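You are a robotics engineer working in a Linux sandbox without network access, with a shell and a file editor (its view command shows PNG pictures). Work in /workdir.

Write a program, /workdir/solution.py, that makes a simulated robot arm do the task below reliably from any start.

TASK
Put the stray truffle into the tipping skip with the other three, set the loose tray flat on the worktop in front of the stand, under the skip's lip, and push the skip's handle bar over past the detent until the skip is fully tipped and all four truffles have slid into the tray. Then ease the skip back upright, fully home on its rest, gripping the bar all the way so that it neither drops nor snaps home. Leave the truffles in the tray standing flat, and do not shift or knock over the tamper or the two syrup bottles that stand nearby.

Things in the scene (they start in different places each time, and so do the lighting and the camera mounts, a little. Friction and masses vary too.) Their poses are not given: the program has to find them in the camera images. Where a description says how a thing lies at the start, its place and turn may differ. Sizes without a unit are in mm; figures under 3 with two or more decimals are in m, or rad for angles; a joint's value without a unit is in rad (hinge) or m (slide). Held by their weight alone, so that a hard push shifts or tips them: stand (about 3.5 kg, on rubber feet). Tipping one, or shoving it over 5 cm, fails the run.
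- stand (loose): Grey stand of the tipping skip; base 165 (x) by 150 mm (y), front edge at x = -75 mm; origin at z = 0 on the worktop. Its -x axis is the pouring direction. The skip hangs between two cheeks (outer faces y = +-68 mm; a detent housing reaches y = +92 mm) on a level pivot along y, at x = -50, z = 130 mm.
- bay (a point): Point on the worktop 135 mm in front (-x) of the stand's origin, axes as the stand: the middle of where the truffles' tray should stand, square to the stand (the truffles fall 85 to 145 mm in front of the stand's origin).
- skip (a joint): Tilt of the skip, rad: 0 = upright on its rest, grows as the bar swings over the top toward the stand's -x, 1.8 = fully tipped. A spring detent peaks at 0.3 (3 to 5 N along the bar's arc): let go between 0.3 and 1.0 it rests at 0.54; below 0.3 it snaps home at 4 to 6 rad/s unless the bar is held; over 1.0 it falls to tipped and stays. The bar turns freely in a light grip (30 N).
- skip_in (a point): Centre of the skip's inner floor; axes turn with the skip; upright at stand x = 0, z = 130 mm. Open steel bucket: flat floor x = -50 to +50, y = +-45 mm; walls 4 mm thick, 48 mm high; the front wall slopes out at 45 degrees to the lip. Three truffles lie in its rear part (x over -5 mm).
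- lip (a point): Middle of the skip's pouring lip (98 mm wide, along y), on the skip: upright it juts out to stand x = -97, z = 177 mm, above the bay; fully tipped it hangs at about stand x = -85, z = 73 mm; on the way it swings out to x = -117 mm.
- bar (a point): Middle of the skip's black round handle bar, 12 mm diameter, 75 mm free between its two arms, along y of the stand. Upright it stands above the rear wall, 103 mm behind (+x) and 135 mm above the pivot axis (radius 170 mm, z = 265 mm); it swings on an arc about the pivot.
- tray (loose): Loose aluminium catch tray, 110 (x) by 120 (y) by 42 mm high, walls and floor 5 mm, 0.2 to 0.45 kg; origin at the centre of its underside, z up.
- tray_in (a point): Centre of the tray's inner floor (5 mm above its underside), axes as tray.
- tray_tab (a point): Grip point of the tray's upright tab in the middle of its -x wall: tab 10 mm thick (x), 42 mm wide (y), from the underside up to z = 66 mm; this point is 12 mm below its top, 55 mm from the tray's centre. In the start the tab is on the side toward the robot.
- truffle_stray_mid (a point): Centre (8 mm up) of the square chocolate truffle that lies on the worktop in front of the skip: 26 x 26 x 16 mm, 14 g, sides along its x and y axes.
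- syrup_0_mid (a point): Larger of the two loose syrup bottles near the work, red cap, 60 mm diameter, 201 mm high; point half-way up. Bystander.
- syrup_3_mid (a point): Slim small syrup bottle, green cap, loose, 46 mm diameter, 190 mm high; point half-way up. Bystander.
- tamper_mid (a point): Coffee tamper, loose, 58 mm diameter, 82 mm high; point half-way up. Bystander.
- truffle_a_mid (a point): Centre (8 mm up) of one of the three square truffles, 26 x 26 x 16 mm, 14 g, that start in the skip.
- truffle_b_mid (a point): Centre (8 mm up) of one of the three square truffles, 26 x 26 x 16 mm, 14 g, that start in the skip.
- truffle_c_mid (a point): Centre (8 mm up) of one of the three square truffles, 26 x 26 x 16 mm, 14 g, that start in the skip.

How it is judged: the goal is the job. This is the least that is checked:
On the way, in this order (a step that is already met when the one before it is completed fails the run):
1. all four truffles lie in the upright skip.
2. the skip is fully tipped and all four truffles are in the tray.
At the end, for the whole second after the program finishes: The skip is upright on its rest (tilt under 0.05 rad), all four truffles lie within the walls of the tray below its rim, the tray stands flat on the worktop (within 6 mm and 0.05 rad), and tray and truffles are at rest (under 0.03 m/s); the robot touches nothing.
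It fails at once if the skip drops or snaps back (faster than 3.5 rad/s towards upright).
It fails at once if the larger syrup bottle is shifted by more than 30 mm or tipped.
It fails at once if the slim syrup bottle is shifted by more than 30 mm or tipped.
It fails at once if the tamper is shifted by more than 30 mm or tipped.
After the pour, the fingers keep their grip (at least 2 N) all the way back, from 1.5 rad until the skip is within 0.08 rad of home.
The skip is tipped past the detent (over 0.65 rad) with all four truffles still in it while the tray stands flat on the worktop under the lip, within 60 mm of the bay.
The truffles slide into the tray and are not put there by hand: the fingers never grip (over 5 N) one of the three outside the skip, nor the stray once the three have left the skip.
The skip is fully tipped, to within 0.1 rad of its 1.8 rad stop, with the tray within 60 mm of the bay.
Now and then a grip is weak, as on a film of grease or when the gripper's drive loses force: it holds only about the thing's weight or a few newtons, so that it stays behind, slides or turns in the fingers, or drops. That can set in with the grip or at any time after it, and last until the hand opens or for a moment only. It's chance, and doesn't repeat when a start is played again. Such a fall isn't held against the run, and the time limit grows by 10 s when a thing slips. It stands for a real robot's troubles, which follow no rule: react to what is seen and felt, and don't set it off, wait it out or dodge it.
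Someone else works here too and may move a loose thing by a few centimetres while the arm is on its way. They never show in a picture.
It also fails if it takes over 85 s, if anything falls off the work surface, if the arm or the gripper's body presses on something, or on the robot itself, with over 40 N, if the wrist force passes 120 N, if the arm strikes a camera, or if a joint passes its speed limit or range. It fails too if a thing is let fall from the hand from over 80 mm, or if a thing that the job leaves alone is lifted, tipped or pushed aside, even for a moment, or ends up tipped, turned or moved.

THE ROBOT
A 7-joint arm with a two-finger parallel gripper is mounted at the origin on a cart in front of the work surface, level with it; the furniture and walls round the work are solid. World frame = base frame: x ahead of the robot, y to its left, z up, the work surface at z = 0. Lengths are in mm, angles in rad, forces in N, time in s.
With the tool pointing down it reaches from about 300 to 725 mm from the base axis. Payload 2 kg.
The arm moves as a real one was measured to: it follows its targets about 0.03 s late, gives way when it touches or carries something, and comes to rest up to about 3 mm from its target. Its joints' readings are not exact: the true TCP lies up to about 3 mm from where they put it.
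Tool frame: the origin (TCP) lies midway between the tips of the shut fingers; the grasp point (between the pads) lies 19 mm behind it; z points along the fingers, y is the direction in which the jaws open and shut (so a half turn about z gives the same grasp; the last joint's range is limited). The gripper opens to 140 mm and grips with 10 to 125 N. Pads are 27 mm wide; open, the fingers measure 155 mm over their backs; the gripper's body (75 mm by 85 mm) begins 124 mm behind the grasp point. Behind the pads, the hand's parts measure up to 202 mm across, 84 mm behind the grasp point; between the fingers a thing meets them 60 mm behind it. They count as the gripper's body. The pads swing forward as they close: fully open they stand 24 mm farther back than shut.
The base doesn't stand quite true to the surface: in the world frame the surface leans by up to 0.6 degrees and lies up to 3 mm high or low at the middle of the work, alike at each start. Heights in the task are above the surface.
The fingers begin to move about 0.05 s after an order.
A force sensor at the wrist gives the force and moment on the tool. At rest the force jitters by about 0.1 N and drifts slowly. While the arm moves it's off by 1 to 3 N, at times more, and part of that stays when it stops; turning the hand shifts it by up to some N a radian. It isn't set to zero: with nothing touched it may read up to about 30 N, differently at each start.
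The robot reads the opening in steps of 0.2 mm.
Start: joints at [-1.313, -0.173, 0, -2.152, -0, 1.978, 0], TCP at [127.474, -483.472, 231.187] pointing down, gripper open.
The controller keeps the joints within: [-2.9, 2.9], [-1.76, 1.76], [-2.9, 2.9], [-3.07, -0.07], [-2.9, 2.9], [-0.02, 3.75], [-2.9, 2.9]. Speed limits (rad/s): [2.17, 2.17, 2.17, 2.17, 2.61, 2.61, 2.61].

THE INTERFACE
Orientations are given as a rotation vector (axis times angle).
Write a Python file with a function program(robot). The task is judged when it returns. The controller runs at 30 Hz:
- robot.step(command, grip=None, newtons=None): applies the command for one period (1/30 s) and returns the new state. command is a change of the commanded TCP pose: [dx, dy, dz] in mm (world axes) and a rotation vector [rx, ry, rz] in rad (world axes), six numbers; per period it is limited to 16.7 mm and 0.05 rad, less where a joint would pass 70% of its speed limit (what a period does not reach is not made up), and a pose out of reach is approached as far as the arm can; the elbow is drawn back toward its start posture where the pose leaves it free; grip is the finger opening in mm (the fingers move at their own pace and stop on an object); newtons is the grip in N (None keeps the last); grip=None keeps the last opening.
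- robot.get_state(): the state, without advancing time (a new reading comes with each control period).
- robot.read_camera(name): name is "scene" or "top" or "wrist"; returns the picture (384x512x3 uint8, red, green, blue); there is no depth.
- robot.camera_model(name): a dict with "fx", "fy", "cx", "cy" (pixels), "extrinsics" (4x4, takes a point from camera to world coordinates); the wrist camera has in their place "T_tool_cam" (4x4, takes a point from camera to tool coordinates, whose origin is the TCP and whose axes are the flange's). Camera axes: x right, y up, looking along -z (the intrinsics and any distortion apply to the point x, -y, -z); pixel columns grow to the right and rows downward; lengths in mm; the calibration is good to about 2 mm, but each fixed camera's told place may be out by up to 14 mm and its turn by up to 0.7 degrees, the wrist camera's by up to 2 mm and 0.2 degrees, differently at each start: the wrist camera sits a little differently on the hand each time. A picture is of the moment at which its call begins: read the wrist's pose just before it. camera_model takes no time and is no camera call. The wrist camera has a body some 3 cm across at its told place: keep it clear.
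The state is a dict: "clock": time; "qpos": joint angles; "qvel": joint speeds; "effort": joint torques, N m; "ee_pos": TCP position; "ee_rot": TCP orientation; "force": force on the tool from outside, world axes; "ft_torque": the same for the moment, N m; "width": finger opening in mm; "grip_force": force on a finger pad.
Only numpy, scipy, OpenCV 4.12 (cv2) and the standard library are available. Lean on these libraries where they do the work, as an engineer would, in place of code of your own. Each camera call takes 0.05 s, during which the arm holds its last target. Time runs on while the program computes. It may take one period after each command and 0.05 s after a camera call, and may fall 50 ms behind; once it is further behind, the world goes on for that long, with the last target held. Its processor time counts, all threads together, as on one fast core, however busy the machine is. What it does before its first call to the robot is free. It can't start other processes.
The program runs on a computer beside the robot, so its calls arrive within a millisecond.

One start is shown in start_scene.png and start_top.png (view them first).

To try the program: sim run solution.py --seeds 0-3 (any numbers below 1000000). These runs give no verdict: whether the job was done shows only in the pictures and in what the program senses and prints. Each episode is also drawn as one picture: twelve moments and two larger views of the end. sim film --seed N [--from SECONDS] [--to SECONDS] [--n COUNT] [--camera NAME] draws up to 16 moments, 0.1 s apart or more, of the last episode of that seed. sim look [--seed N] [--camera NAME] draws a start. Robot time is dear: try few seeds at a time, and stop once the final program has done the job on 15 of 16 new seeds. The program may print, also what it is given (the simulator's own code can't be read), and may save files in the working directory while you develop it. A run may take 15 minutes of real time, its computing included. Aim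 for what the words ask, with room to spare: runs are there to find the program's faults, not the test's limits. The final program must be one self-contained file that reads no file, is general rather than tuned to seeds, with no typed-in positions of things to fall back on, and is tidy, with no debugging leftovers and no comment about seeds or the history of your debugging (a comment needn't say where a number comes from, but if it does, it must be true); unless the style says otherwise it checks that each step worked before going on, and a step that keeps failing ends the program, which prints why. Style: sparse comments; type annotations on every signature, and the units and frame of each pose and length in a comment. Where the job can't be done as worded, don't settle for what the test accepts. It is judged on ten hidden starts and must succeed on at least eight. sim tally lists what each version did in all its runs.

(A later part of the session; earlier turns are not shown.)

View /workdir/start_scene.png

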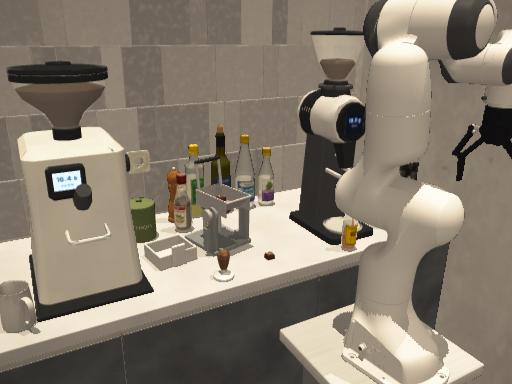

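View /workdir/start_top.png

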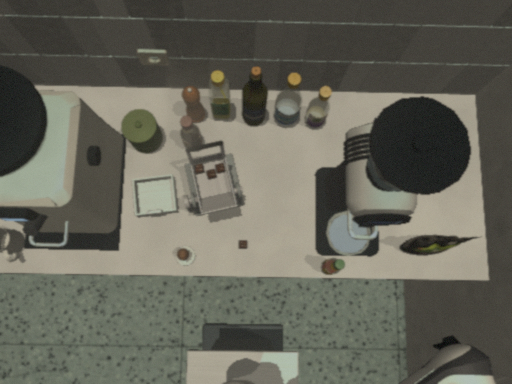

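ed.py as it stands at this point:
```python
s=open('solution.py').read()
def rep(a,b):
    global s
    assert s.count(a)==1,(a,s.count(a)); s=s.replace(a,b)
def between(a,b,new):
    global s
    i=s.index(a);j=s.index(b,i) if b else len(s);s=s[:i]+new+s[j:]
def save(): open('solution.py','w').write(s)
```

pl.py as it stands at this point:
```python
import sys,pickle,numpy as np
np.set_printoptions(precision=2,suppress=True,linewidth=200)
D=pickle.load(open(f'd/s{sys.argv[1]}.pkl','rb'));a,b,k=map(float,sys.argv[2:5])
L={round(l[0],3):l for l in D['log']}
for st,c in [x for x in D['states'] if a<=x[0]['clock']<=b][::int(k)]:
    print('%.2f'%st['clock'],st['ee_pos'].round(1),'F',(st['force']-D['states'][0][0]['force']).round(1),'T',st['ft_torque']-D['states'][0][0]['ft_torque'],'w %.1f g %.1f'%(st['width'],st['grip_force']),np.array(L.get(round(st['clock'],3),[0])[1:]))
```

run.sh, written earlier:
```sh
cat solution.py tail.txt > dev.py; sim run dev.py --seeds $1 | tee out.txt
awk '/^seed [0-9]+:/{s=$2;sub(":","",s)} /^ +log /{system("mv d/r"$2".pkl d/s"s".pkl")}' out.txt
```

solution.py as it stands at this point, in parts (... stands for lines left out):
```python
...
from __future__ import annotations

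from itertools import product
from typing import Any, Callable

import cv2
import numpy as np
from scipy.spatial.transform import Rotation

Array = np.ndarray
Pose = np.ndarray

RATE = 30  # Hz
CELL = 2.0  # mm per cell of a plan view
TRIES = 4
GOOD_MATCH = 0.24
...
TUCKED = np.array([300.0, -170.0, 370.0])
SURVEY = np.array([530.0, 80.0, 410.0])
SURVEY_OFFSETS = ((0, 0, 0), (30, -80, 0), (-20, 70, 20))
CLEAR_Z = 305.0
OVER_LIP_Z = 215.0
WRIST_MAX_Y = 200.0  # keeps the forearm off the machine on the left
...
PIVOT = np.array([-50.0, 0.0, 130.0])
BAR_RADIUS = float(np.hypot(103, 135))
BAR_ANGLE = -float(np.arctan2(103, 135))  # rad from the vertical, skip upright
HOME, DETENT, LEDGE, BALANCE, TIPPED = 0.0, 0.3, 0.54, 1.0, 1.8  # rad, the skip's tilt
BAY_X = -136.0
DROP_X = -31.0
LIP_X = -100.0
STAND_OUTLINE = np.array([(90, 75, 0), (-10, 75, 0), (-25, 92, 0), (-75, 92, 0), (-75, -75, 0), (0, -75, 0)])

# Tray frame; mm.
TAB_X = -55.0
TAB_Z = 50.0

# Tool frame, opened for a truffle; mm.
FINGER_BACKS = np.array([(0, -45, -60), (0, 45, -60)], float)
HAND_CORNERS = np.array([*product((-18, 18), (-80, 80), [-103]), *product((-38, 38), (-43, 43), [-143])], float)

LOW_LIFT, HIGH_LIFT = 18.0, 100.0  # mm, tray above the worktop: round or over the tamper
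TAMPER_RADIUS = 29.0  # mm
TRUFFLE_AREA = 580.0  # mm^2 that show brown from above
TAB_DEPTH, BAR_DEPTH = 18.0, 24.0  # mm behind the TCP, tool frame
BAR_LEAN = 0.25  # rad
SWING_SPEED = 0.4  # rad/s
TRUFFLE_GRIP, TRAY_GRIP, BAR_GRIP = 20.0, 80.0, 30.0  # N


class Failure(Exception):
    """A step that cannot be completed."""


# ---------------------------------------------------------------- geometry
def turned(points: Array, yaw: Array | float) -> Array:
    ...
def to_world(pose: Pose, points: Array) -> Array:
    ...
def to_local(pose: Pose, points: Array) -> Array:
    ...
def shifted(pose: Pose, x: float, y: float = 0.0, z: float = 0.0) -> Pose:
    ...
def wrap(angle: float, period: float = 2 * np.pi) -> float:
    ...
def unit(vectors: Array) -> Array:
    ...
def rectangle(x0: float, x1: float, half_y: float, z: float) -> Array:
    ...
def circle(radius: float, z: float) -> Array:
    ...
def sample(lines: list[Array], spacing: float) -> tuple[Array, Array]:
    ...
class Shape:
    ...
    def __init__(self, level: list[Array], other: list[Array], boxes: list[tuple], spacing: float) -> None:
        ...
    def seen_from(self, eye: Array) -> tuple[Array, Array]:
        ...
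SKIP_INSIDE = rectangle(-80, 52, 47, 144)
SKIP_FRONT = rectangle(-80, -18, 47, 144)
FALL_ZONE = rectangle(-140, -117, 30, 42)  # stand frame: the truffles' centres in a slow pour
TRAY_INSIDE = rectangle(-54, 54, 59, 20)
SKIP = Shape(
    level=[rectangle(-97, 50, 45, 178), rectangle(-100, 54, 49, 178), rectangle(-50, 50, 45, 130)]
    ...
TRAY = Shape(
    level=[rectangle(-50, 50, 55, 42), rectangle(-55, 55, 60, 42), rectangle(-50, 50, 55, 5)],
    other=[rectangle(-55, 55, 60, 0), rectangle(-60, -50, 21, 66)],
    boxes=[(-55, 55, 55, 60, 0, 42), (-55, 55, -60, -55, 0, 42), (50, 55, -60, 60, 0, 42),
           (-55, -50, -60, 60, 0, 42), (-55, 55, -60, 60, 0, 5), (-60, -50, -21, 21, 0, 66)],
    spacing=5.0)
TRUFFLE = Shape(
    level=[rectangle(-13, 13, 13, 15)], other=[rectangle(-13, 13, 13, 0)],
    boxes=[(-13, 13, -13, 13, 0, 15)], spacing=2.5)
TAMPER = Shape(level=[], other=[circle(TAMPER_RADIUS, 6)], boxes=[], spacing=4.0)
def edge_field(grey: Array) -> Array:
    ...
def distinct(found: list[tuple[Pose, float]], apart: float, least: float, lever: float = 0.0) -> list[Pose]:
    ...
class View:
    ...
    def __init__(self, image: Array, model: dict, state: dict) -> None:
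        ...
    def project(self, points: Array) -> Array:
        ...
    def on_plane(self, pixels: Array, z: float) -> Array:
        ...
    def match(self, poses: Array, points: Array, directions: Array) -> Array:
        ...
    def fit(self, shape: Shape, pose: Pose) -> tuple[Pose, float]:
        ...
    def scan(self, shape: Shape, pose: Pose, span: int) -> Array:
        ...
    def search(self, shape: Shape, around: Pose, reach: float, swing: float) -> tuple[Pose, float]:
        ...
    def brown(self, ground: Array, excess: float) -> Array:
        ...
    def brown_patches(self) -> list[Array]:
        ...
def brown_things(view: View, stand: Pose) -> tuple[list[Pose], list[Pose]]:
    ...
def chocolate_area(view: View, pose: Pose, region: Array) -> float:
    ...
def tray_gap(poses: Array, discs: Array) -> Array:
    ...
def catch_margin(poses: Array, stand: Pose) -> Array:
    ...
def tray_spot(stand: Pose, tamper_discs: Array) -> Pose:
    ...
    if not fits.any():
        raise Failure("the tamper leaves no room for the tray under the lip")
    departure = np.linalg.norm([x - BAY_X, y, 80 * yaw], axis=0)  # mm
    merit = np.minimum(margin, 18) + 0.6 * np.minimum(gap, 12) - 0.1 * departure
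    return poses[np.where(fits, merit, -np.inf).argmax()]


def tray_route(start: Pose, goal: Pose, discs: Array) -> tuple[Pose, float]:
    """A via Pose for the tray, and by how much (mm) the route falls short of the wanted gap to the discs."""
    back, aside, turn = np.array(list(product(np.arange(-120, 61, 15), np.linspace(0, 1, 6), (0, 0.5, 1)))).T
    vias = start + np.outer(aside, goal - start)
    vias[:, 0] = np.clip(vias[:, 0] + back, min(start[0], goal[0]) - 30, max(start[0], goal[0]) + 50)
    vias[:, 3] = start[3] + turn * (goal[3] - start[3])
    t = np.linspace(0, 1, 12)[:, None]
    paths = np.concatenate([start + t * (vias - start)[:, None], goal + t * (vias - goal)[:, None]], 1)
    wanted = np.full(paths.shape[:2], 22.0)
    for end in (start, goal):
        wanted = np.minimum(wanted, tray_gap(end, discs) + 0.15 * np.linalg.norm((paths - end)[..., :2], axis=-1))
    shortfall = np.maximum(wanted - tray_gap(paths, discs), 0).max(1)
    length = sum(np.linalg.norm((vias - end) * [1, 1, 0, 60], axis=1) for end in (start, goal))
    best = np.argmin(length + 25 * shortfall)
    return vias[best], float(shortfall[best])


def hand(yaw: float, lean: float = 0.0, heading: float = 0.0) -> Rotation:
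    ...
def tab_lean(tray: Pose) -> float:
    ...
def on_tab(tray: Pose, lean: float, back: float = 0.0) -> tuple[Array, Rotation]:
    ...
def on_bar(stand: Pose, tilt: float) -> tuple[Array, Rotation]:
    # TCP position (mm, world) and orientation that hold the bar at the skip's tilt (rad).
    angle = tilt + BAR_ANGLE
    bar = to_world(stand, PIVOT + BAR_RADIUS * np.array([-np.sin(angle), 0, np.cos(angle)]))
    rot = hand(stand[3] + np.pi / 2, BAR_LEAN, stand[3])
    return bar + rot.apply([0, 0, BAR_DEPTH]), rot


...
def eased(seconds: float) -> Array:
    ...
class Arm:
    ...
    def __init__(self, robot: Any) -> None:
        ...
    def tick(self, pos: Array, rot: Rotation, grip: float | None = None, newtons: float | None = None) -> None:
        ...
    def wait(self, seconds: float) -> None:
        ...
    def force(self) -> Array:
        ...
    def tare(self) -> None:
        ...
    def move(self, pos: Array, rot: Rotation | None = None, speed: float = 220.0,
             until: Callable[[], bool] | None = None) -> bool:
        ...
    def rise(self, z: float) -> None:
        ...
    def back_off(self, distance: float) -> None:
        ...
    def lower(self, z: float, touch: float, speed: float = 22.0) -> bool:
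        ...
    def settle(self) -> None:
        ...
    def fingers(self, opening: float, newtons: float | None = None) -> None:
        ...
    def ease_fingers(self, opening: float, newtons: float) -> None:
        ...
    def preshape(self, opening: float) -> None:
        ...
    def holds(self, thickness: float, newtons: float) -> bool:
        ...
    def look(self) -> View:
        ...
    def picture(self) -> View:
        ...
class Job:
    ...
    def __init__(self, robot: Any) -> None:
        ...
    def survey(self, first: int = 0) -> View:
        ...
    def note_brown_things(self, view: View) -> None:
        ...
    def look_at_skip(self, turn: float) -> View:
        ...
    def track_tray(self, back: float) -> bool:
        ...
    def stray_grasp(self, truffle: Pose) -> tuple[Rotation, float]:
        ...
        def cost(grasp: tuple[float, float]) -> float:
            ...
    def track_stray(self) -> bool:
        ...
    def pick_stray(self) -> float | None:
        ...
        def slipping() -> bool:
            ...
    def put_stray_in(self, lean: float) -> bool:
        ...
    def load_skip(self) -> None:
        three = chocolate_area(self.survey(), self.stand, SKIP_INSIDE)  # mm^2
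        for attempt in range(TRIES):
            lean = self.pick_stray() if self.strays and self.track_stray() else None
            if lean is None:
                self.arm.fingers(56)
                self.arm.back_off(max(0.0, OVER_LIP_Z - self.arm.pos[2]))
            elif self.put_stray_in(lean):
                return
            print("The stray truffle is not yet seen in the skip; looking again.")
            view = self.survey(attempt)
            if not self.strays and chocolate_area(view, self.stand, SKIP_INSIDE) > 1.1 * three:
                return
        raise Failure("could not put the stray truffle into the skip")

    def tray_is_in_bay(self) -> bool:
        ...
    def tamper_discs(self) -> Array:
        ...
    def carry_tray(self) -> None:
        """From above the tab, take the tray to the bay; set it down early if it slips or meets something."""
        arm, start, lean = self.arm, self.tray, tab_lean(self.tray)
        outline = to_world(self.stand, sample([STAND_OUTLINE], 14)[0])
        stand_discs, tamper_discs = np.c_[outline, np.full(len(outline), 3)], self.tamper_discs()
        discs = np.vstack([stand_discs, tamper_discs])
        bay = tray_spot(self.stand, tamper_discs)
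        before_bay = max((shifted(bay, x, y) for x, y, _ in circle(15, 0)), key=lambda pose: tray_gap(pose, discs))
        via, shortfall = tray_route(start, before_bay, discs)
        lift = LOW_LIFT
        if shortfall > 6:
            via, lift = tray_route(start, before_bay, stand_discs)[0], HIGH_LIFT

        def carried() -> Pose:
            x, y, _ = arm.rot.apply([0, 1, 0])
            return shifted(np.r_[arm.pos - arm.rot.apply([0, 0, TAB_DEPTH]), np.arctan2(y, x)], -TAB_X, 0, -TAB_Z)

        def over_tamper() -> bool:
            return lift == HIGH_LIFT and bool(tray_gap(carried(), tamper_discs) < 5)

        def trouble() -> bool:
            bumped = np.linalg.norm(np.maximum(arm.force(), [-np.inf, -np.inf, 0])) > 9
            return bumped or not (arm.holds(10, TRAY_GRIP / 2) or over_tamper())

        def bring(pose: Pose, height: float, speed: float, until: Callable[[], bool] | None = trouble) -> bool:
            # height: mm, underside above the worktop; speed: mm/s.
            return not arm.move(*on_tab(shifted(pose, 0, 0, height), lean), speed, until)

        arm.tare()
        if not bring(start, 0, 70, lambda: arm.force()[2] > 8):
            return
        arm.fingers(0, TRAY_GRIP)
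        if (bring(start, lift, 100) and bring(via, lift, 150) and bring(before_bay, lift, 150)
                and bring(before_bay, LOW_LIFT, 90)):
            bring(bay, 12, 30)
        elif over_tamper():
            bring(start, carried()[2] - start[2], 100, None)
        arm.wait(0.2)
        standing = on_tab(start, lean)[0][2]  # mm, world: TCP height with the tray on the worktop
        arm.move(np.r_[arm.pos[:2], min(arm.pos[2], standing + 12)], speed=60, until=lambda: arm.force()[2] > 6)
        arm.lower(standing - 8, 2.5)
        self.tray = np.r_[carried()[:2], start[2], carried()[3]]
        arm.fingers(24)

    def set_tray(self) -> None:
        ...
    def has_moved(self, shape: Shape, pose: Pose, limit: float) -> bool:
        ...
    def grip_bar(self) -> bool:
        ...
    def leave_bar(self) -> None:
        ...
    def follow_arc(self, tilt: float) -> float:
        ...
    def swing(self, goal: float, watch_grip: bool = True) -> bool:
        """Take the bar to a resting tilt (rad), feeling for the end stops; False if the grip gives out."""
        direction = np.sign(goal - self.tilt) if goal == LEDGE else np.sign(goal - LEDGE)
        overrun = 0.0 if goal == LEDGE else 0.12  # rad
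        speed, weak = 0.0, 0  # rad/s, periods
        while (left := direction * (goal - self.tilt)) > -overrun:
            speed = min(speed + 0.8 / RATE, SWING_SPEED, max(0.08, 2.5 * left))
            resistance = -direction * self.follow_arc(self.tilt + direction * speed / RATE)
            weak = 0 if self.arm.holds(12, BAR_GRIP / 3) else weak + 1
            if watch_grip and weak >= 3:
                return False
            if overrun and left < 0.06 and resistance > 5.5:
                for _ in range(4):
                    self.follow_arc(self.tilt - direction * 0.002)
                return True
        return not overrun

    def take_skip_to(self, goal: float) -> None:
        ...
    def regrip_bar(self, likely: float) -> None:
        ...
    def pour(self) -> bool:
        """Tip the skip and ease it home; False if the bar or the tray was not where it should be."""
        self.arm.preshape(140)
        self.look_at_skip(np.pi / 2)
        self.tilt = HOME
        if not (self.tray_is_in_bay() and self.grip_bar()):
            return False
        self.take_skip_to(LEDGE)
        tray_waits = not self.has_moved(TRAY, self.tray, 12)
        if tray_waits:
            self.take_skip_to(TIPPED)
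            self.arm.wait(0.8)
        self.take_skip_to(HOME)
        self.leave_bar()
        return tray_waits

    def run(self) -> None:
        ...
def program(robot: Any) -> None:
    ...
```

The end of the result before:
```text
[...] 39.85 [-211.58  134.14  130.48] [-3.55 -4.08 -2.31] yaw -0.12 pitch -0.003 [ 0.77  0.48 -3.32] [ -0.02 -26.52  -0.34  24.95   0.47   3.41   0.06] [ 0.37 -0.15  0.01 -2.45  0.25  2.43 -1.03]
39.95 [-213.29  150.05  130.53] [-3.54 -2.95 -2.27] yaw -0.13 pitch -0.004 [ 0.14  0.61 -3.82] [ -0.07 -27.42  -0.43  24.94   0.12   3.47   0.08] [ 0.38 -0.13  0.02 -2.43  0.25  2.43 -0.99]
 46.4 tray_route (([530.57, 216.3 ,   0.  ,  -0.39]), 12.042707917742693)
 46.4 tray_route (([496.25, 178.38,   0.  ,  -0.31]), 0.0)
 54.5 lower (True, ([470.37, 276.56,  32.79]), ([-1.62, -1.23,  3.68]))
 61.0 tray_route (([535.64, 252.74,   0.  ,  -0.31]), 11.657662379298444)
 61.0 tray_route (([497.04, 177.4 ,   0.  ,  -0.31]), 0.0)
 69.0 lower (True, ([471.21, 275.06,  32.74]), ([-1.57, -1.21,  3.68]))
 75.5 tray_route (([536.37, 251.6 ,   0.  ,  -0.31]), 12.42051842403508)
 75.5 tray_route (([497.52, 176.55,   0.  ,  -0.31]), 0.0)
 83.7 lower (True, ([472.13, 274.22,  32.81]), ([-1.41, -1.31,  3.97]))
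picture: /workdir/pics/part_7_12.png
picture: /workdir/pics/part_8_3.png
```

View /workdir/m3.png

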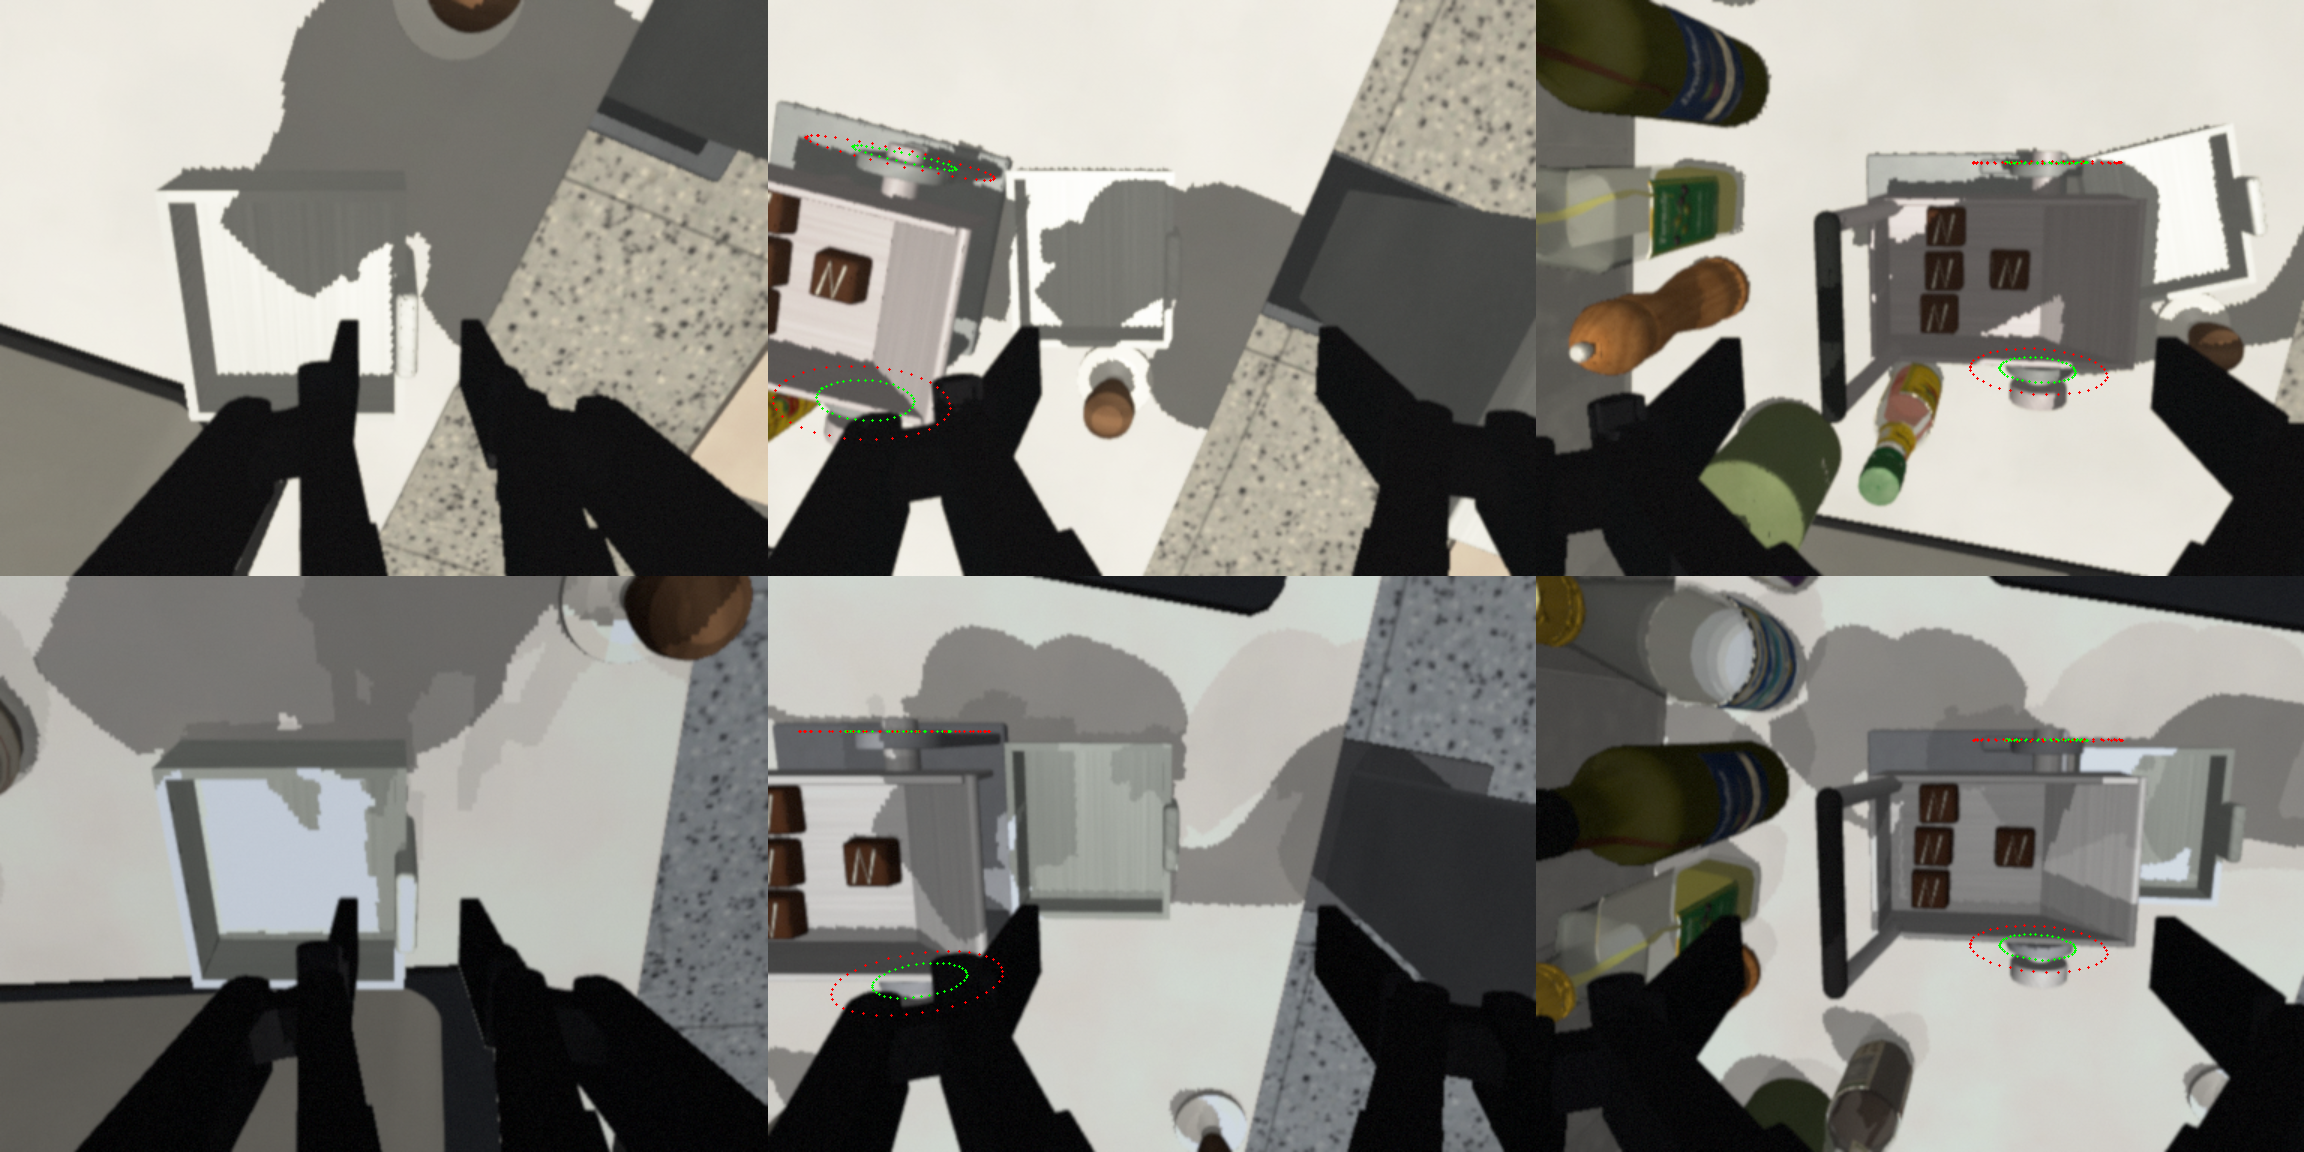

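```bash
cd /workdir; python3 - <<'E'
from ed import *
rep("from scipy.spatial","from scipy.interpolate import PchipInterpolator\nfrom scipy.spatial")
rep("BAR_LEAN = 0.25  # rad\n","")
rep("TRUFFLE_GRIP, TRAY_GRIP, BAR_GRIP = 20.0, 80.0, 30.0  # N\n","""TRUFFLE_GRIP, TRAY_GRIP, BAR_GRIP = 20.0, 80.0, 20.0  # N

# The hand's lean against the skip's tilt; rad. Over the detent the hand turns faster than the skip,
# so that the pads' friction helps the bar round instead of levering the stand onto its front feet.
BAR_LEAN = PchipInterpolator([-0.2, 0.0, 0.1, 0.28, 0.37, 0.56, 2.0], [0.1, 0.1, 0.2, 0.45, 0.49, 0.25, 0.25])
""")
rep("BAR_LEAN, stand[3])","float(BAR_LEAN(tilt)), stand[3])")
between("def tray_route","def hand(",'''def tray_approach(spot: Pose, discs: Array, overhead: Array) -> Pose:
    """A Pose with room among the `overhead` discs, from which the tray slides straight to its spot."""
    poses = np.array([shifted(spot, x, y) for radius in range(15, 106, 15) for x, y, _ in circle(radius, 0)])
    slide_gap = tray_gap(spot + np.linspace(0, 1, 10)[:, None] * (poses - spot)[:, None], discs).min(1)
    room = np.minimum(tray_gap(poses, overhead), 16)
    return poses[np.argmax(5 * slide_gap + room - 0.05 * np.linalg.norm(poses - spot, axis=1))]


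def tray_route(start: Pose, goal: Pose, discs: Array) -> tuple[Pose, bool]:
    """The best via Pose for the tray, and whether that route keeps clear of the discs (mm, world)."""
    back, aside, turn = np.array(list(product(np.arange(-120, 61, 15), np.linspace(0, 1, 6), (0, 0.5, 1)))).T
    vias = start + np.outer(aside, goal - start)
    vias[:, 0] = np.clip(vias[:, 0] + back, min(start[0], goal[0]) - 30, max(start[0], goal[0]) + 50)
    vias[:, 3] = start[3] + turn * (goal[3] - start[3])
    t = np.linspace(0, 1, 18)[:, None]
    paths = np.concatenate([end + t * (vias - end)[:, None] for end in (start, goal)], 1)
    gaps = tray_gap(paths, discs)

    def shortfall(wanted: float, flare: float) -> Array:
        # mm; near either end only that end's own gap is asked for, plus `flare` per mm of travel.
        near = [tray_gap(end, discs) - 1 + flare * np.linalg.norm(paths - end, axis=-1) for end in (start, goal)]
        return np.maximum(np.minimum(wanted, np.minimum(*near)) - gaps, 0).max(1)

    length = sum(np.linalg.norm((vias - end) * [1, 1, 0, 60], axis=1) for end in (start, goal))
    tight = shortfall(10, 0.05)
    best = np.argmin(length + 25 * shortfall(22, 0.15) + 200 * tight)
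    return vias[best], bool(tight[best] == 0)


def stand_discs(stand: Pose, outline: Array) -> Array:
    # outline: mm, stand frame -> rows of [x, y, z, radius], mm, world.
    points = to_world(stand, sample([outline], 12)[0])
    return np.c_[points, np.full(len(points), 3.0)]


''')
between("        outline = to_world(self.stand","        def carried",'''        tamper_discs = self.tamper_discs()
        base_discs, skip_discs = (stand_discs(self.stand, outline) for outline in (STAND_OUTLINE, SKIP_OUTLINE))
        discs = np.vstack([base_discs, tamper_discs])
        bay = tray_spot(self.stand, tamper_discs)
        before_bay = tray_approach(bay, discs, discs)
        via, clear = tray_route(start, before_bay, discs)
        lift = LOW_LIFT if clear else HIGH_LIFT
        if not clear:
            before_bay = tray_approach(bay, discs, np.vstack([discs, skip_discs]))
            via, _ = tray_route(start, before_bay, np.vstack([base_discs, skip_discs]))

''')
rep("\n# Tray frame; mm.","SKIP_OUTLINE = np.array([(-75, 52, 0), (LIP_X, 52, 0), (LIP_X, -52, 0), (-75, -52, 0)])\n\n# Tray frame; mm.")
rep("            return bumped or not (arm.holds(10, TRAY_GRIP / 2) or over_tamper())","""            firm = arm.holds(10, 0.75 * TRAY_GRIP) and abs(arm.state["width"] - gripped) < 0.7
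            return bumped or not (firm or over_tamper())""")
rep("        arm.fingers(0, TRAY_GRIP)\n",'        arm.fingers(0, TRAY_GRIP)\n        gripped = arm.state["width"]  # mm\n')
rep("bring(via, lift, 150) and bring(before_bay, lift, 150)","bring(via, lift, 120) and bring(before_bay, lift, 120)")
rep("bring(bay, 12, 30)","bring(bay, 12, 40)")
between("            if lean is None:","            view = self.survey(attempt)",'''            if lean is not None and self.put_stray_in(lean):
                return
            print("The stray truffle is not yet seen in the skip; looking again.")
            if lean is None:
                self.arm.fingers(56)
                self.arm.back_off(max(0.0, 120 - self.arm.pos[2]))
                self.note_brown_things(self.arm.look())
                if self.strays:
                    continue
''')
rep("        for attempt in range(TRIES):\n            lean","        for attempt in range(TRIES + 2):\n            lean")
rep("self.arm.holds(12, BAR_GRIP / 3)","self.arm.holds(12, BAR_GRIP / 2)")
rep('''        self.take_skip_to(LEDGE)
        tray_waits = not self.has_moved(TRAY, self.tray, 12)
        if tray_waits:
''','''        self.take_skip_to(LEDGE)
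        past_detent = np.linalg.norm(self.arm.force()) < 7
        ready = bool(past_detent) and not self.has_moved(TRAY, self.tray, 12)
        if ready:
''')
rep("return tray_waits","return ready")
rep("False if the bar or the tray was not where it should be.","False if the pour had to be put off.")
save()
E
for s in 65 12; do bash run.sh $s; done; python3 summ.py 65 12;  python3 pl.py 65 25 80 3 | grep -v '\[\]$' | head -26
```

View /workdir/m2.png

```text
seed 65: ran (52.01 s, 1.02 s of it while the program computed)
  peaks (forces smoothed over 0.04 s; joint_speed as a share of its limit): {'wrist_N': 7.19, 'joint_speed': 0.58}; upsets: ['tray was moved 23 mm at 6.2 s']
  printed:
    Done: the truffles are in the tray and the skip is home.
    log 37596165
seed 65 drawn, picture: /workdir/pics/film_14_65.png
1 run
seed 12: ran (54.83 s, 0.99 s of it while the program computed)
  peaks (forces smoothed over 0.04 s; joint_speed as a share of its limit): {'wrist_N': 8.41, 'joint_speed': 0.55}
  printed:
    Done: the truffles are in the tray and the skip is home.
    log 13586080
seed 12 drawn, picture: /workdir/pics/film_15_12.png
1 run
65 stand moved 0.1 tamper moved [0.2] tray [-137.   -2.] -0.01 tilt -0.03..1.82 Ft 6.3 Fr 6.1 gmin 19 q4 -2.62 -1.23 q7 1.88 
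     S.53 T.49 S.41 S.55 T.60 T.62 T.54 T.60 S.53 S.38 T.43 S.55 T.58 | area [1621, 581, 0, 1879]
12 stand moved 0.4 tamper moved [0.5] tray [-135.   -1.] -0.01 tilt -0.03..1.82 Ft 7.2 Fr 6.0 gmin 19 q4 -2.73 -1.39 q7 1.7 HIGH
     S.53 T.58 S.53 S.61 T.60 T.53 T.56 S.53 S.38 T.39 S.53 T.59 | area [1887, 541, 0, 2153]
33.16 [719.6   9.8 241.7] F [ 2.2 -0.8  0.5] T [-0.1  -0.32  0.18] w 10.7 g 19.4 [ 0.   -1.16  1.16 -0.13  0.    0.  ]
33.26 [719.6   9.9 241.8] F [ 2.5 -0.9  0.2] T [-0.16 -0.36  0.17] w 10.7 g 19.4 [ 0.01 -1.4   1.16 -0.2   0.    0.  ]
33.36 [718.7  10.2 242.7] F [ 2.7 -1.2 -0.7] T [-0.3  -0.25  0.15] w 10.7 g 19.4 [ 0.02 -2.16  0.74 -0.38  0.    0.  ]
33.46 [716.3  10.8 244.9] F [ 2.4 -1.8 -2.1] T [-0.33  0.1   0.11] w 10.7 g 19.4 [ 0.05 -2.83 -0.48 -1.21  0.    0.  ]
33.56 [712.8  11.4 248.1] F [ 1.7 -1.2 -3.4] T [-0.42  0.44  0.08] w 10.7 g 19.4 [ 0.08 -2.73 -2.02 -0.81  0.    0.  ]
33.66 [708.2  12.3 251.9] F [ 2.7 -2.5 -3.8] T [-0.53  0.35  0.03] w 10.7 g 19.4 [ 0.12 -3.82 -2.85 -1.51  0.    0.  ]
33.76 [704.1  12.9 255.5] F [ 1.7 -2.  -3.6] T [-0.39  0.71  0.  ] w 10.7 g 19.6 [ 0.16 -4.32 -2.88 -1.59  0.    0.  ]
33.86 [698.6  14.  259.5] F [ 1.9 -2.2 -3.9] T [-0.44  0.92 -0.08] w 10.7 g 19.5 [ 0.2  -2.89 -3.18 -1.59  0.    0.  ]
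33.96 [692.9  14.9 263.3] F [-1.3 -2.5 -0.2] T [-0.35  1.45 -0.16] w 10.7 g 19.8 [ 0.24 -0.65 -2.09 -2.62  0.    0.  ]
34.06 [686.   16.2 266.9] F [-1.  -1.9  0. ] T [-0.31  1.16 -0.15] w 10.7 g 19.8 [ 0.28  0.83 -0.97 -2.12  0.    0.  ]
34.16 [681.2  17.  269.1] F [ 1.  -1.5 -0.1] T [-0.2   0.9  -0.09] w 10.7 g 19.7 [ 0.32 -0.21 -0.45 -1.17  0.    0.  ]
34.26 [676.5  17.9 271. ] F [-0.2 -1.5  0.6] T [-0.21  1.06 -0.1 ] w 10.7 g 19.9 [ 0.36  0.12  0.25 -1.45  0.    0.  ]
34.36 [669.4  19.1 273. ] F [-0.6 -0.7  0.7] T [0.03 0.73 0.05] w 10.7 g 19.9 [ 0.4   0.25 -0.04 -1.11  0.    0.  ]
34.46 [662.1  20.4 274.3] F [ 1.5 -0.1  1. ] T [0.05 0.27 0.15] w 10.7 g 19.8 [ 0.43  0.45  1.05 -0.1   0.    0.  ]
34.56 [655.9  21.7 275.3] F [ 1.4 -1.3  0.9] T [-0.05  0.19  0.1 ] w 10.7 g 19.7 [ 0.46 -0.3   0.49 -0.27  0.    0.  ]
34.66 [653.4  22.3 275.5] F [ 2.  -1.4  1.1] T [-0.23  0.    0.07] w 10.7 g 19.7 [ 0.48 -1.43  0.43 -0.59  0.    0.  ]
34.76 [651.5  22.7 275.8] F [ 2.9 -1.5  0.7] T [-0.23 -0.14  0.08] w 10.7 g 19.5 [ 0.49 -2.06  1.02 -0.71  0.    0.  ]
34.86 [648.7  23.3 276.1] F [ 2.7 -1.3  1.1] T [-0.27 -0.2   0.09] w 10.7 g 19.5 [ 0.5  -1.96  1.13 -0.46  0.    0.  ]
34.96 [646.7  23.6 276.5] F [ 2.8 -1.5  0.8] T [-0.33 -0.27  0.06] w 10.7 g 19.4 [ 0.51 -2.05  0.62 -0.67  0.    0.  ]
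35.06 [645.5  23.9 276.6] F [ 2.5 -1.8  1.1] T [-0.36 -0.32  0.09] w 10.7 g 19.4 [ 0.52 -2.02  1.11 -0.87  0.    0.  ]
35.16 [644.3  24.1 276.9] F [ 2.6 -1.6  1.5] T [-0.36 -0.34  0.07] w 10.7 g 19.4 [ 0.53 -2.06  1.32 -0.99  0.    0.  ]
35.26 [642.7  24.5 277. ] F [ 2.8 -1.7  1.9] T [-0.39 -0.39  0.07] w 10.7 g 19.4 [ 0.53 -2.11  1.34 -1.02  0.    0.  ]
35.36 [641.2  24.8 277.3] F [ 2.7 -1.3  1.2] T [-0.38 -0.37  0.07] w 10.7 g 19.4 [ 0.54 -2.06  1.34 -0.8   0.    0.  ]
35.51 [640.6  24.9 277.3] F [ 2.9 -1.6  1.5] T [-0.4  -0.48  0.07] w 10.7 g 19.4 [ 0.55 -2.08  1.31 -0.88  0.    0.  ]
35.61 [639.7  25.  277.5] F [ 2.6 -1.6  2.3] T [-0.36 -0.46  0.09] w 10.7 g 19.5 [ 0.56 -2.02  1.97 -0.9   0.    0.  ]
35.71 [637.9  25.4 277.7] F [ 3.4 -1.4  1.4] T [-0.35 -0.53  0.1 ] w 10.7 g 19.4 [ 0.58 -2.53  1.38 -0.52  0.    0.  ]
Exception ignored on flushing sys.stdout:
BrokenPipeError: [Errno 32] Broken pipe
```

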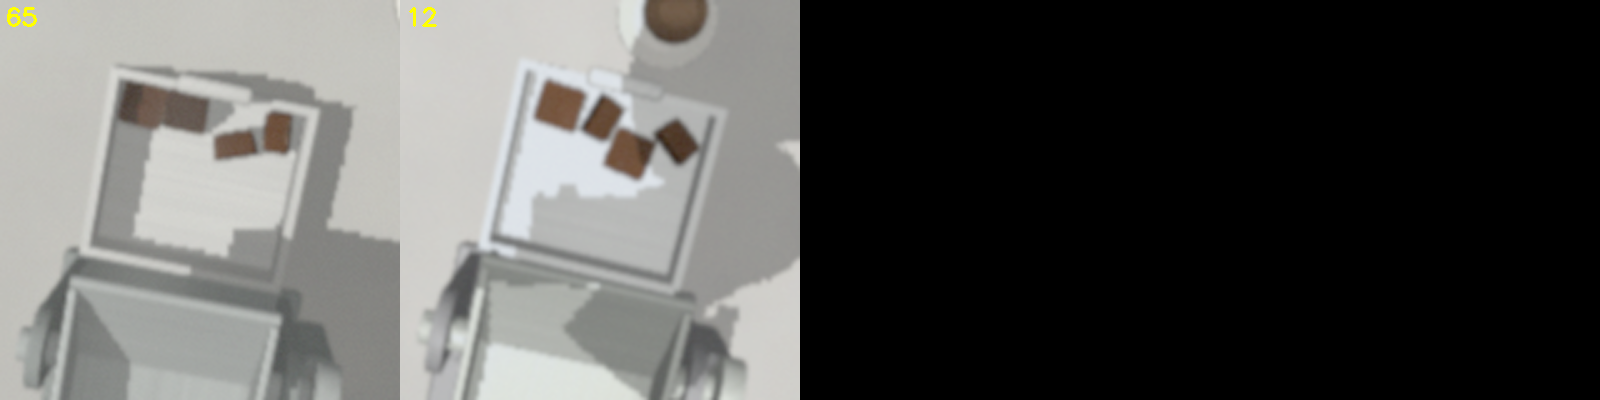

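```bash
cd /workdir; bash run.sh 100-107 | grep -vE 'log |drawn|printed'; python3 summ.py $(seq 100 107)
```

View /workdir/m2.png

```text
seed 100: ran (57.56 s, 1.01 s of it while the program computed)
  peaks (forces smoothed over 0.04 s; joint_speed as a share of its limit): {'wrist_N': 9.04, 'joint_speed': 0.58}
    The stray truffle is not yet seen in the skip; looking again.
    Done: the truffles are in the tray and the skip is home.
seed 101: ran (52.9 s, 1.2 s of it while the program computed)
  peaks (forces smoothed over 0.04 s; joint_speed as a share of its limit): {'wrist_N': 8.34, 'joint_speed': 0.59}
    Done: the truffles are in the tray and the skip is home.
seed 102: ran (50.57 s, 0.98 s of it while the program computed)
  peaks (forces smoothed over 0.04 s; joint_speed as a share of its limit): {'wrist_N': 6.97, 'joint_speed': 0.62}; upsets: ['tray was moved 26 mm at 5.2 s']
    Done: the truffles are in the tray and the skip is home.
seed 103: ran (53.23 s, 1.21 s of it while the program computed)
  peaks (forces smoothed over 0.04 s; joint_speed as a share of its limit): {'wrist_N': 7.35, 'joint_speed': 0.59}; upsets: ['tray was moved 18 mm at 6.5 s']
    Done: the truffles are in the tray and the skip is home.
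seed 104: ran (57.33 s, 1.13 s of it while the program computed)
  peaks (forces smoothed over 0.04 s; joint_speed as a share of its limit): {'wrist_N': 8.45, 'joint_speed': 0.61}
    The tray is not in the bay yet; looking again.
    Done: the truffles are in the tray and the skip is home.
seed 105: ran (53.18 s, 1.19 s of it while the program computed)
  peaks (forces smoothed over 0.04 s; joint_speed as a share of its limit): {'wrist_N': 8.76, 'joint_speed': 0.59}; upsets: ['tray was moved 29 mm at 18.7 s']
    Done: the truffles are in the tray and the skip is home.
seed 106: ran (56.38 s, 1.23 s of it while the program computed)
  peaks (forces smoothed over 0.04 s; joint_speed as a share of its limit): {'wrist_N': 8.05, 'joint_speed': 0.61}
    The stray truffle is not yet seen in the skip; looking again.
    Done: the truffles are in the tray and the skip is home.
seed 107: ran (54.3 s, 1.43 s of it while the program computed)
  peaks (forces smoothed over 0.04 s; joint_speed as a share of its limit): {'wrist_N': 7.71, 'joint_speed': 0.62}
    Done: the truffles are in the tray and the skip is home.
8 run
100 stand moved 0.2 tamper moved [0.2] tray [-137.   -1.] -0.01 tilt -0.02..1.84 Ft 7.5 Fr 4.3 gmin 19 q4 -2.72 -1.5 q7 1.67 HIGH
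     S.50 T.57 S.45 S.49 T.51 T.48 T.52 S.46 S.41 T.36 S.53 T.55 | area [1451, 497, 0, 1540]
101 stand moved 0.1 tamper moved [0.2] tray [-138.   -2.] -0.0 tilt -0.03..1.81 Ft 6.8 Fr 8.8 gmin 19 q4 -2.69 -1.34 q7 2.11 
     S.46 T.54 S.56 S.59 T.58 T.55 T.62 S.58 S.42 T.46 S.45 T.61 | area [513, 549, 0, 1998]
102 stand moved 0.1 tamper moved [0.2] tray [-138.   -1.] -0.0 tilt -0.02..1.83 Ft 6.0 Fr 4.6 gmin 19 q4 -2.74 -1.5 q7 1.3 
     S.53 T.56 S.42 S.46 T.62 T.51 T.44 T.49 S.48 S.36 T.37 S.54 T.61 | area [2011, 570, 0, 1920]
103 stand moved 0.0 tamper moved [0.4] tray [-138.    0.] -0.0 tilt -0.03..1.81 Ft 6.3 Fr 6.3 gmin 19 q4 -2.7 -1.34 q7 1.86 HIGH
     S.48 T.58 S.49 S.53 T.63 T.59 T.53 T.56 S.53 S.42 T.39 S.49 T.59 | area [1768, 495, 0, 1174]
104 stand moved 0.2 tamper moved [0.2] tray [-137.   -1.] -0.01 tilt -0.03..1.81 Ft 7.3 Fr 7.2 gmin 19 q4 -2.72 -1.43 q7 1.61 HIGH
     S.41 T.53 S.40 S.44 T.53 T.47 T.53 T.48 T.52 S.42 S.36 T.32 S.41 T.52 | area [1277, 510, 0, 1521]
105 stand moved 0.1 tamper moved [0.3] tray [-140.    0.] -0.01 tilt -0.04..1.80 Ft 7.2 Fr 8.2 gmin 19 q4 -2.64 -1.24 q7 2.11 
     S.41 T.56 S.49 S.52 T.51 T.44 T.48 T.59 S.55 S.41 T.40 S.39 T.62 | area [1195, 556, 0, 2289]
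106 stand moved 0.0 tamper moved [0.5] tray [-137.   -1.] -0.01 tilt -0.03..1.81 Ft 6.4 Fr 8.2 gmin 19 q4 -2.69 -1.31 q7 1.83 
     S.59 T.54 S.48 S.50 T.55 T.45 T.60 S.49 S.37 T.43 S.62 T.66 | area [1915, 548, 0, 1938]
107 stand moved 0.2 tamper moved [0.3] tray [-139.   -1.] -0.0 tilt -0.02..1.82 Ft 7.1 Fr 5.8 gmin 19 q4 -2.69 -1.4 q7 2.06 HIGH
     S.47 T.57 S.40 S.54 T.60 T.54 T.51 S.52 S.45 T.39 S.46 T.57 | area [1566, 507, 0, 2134]
```

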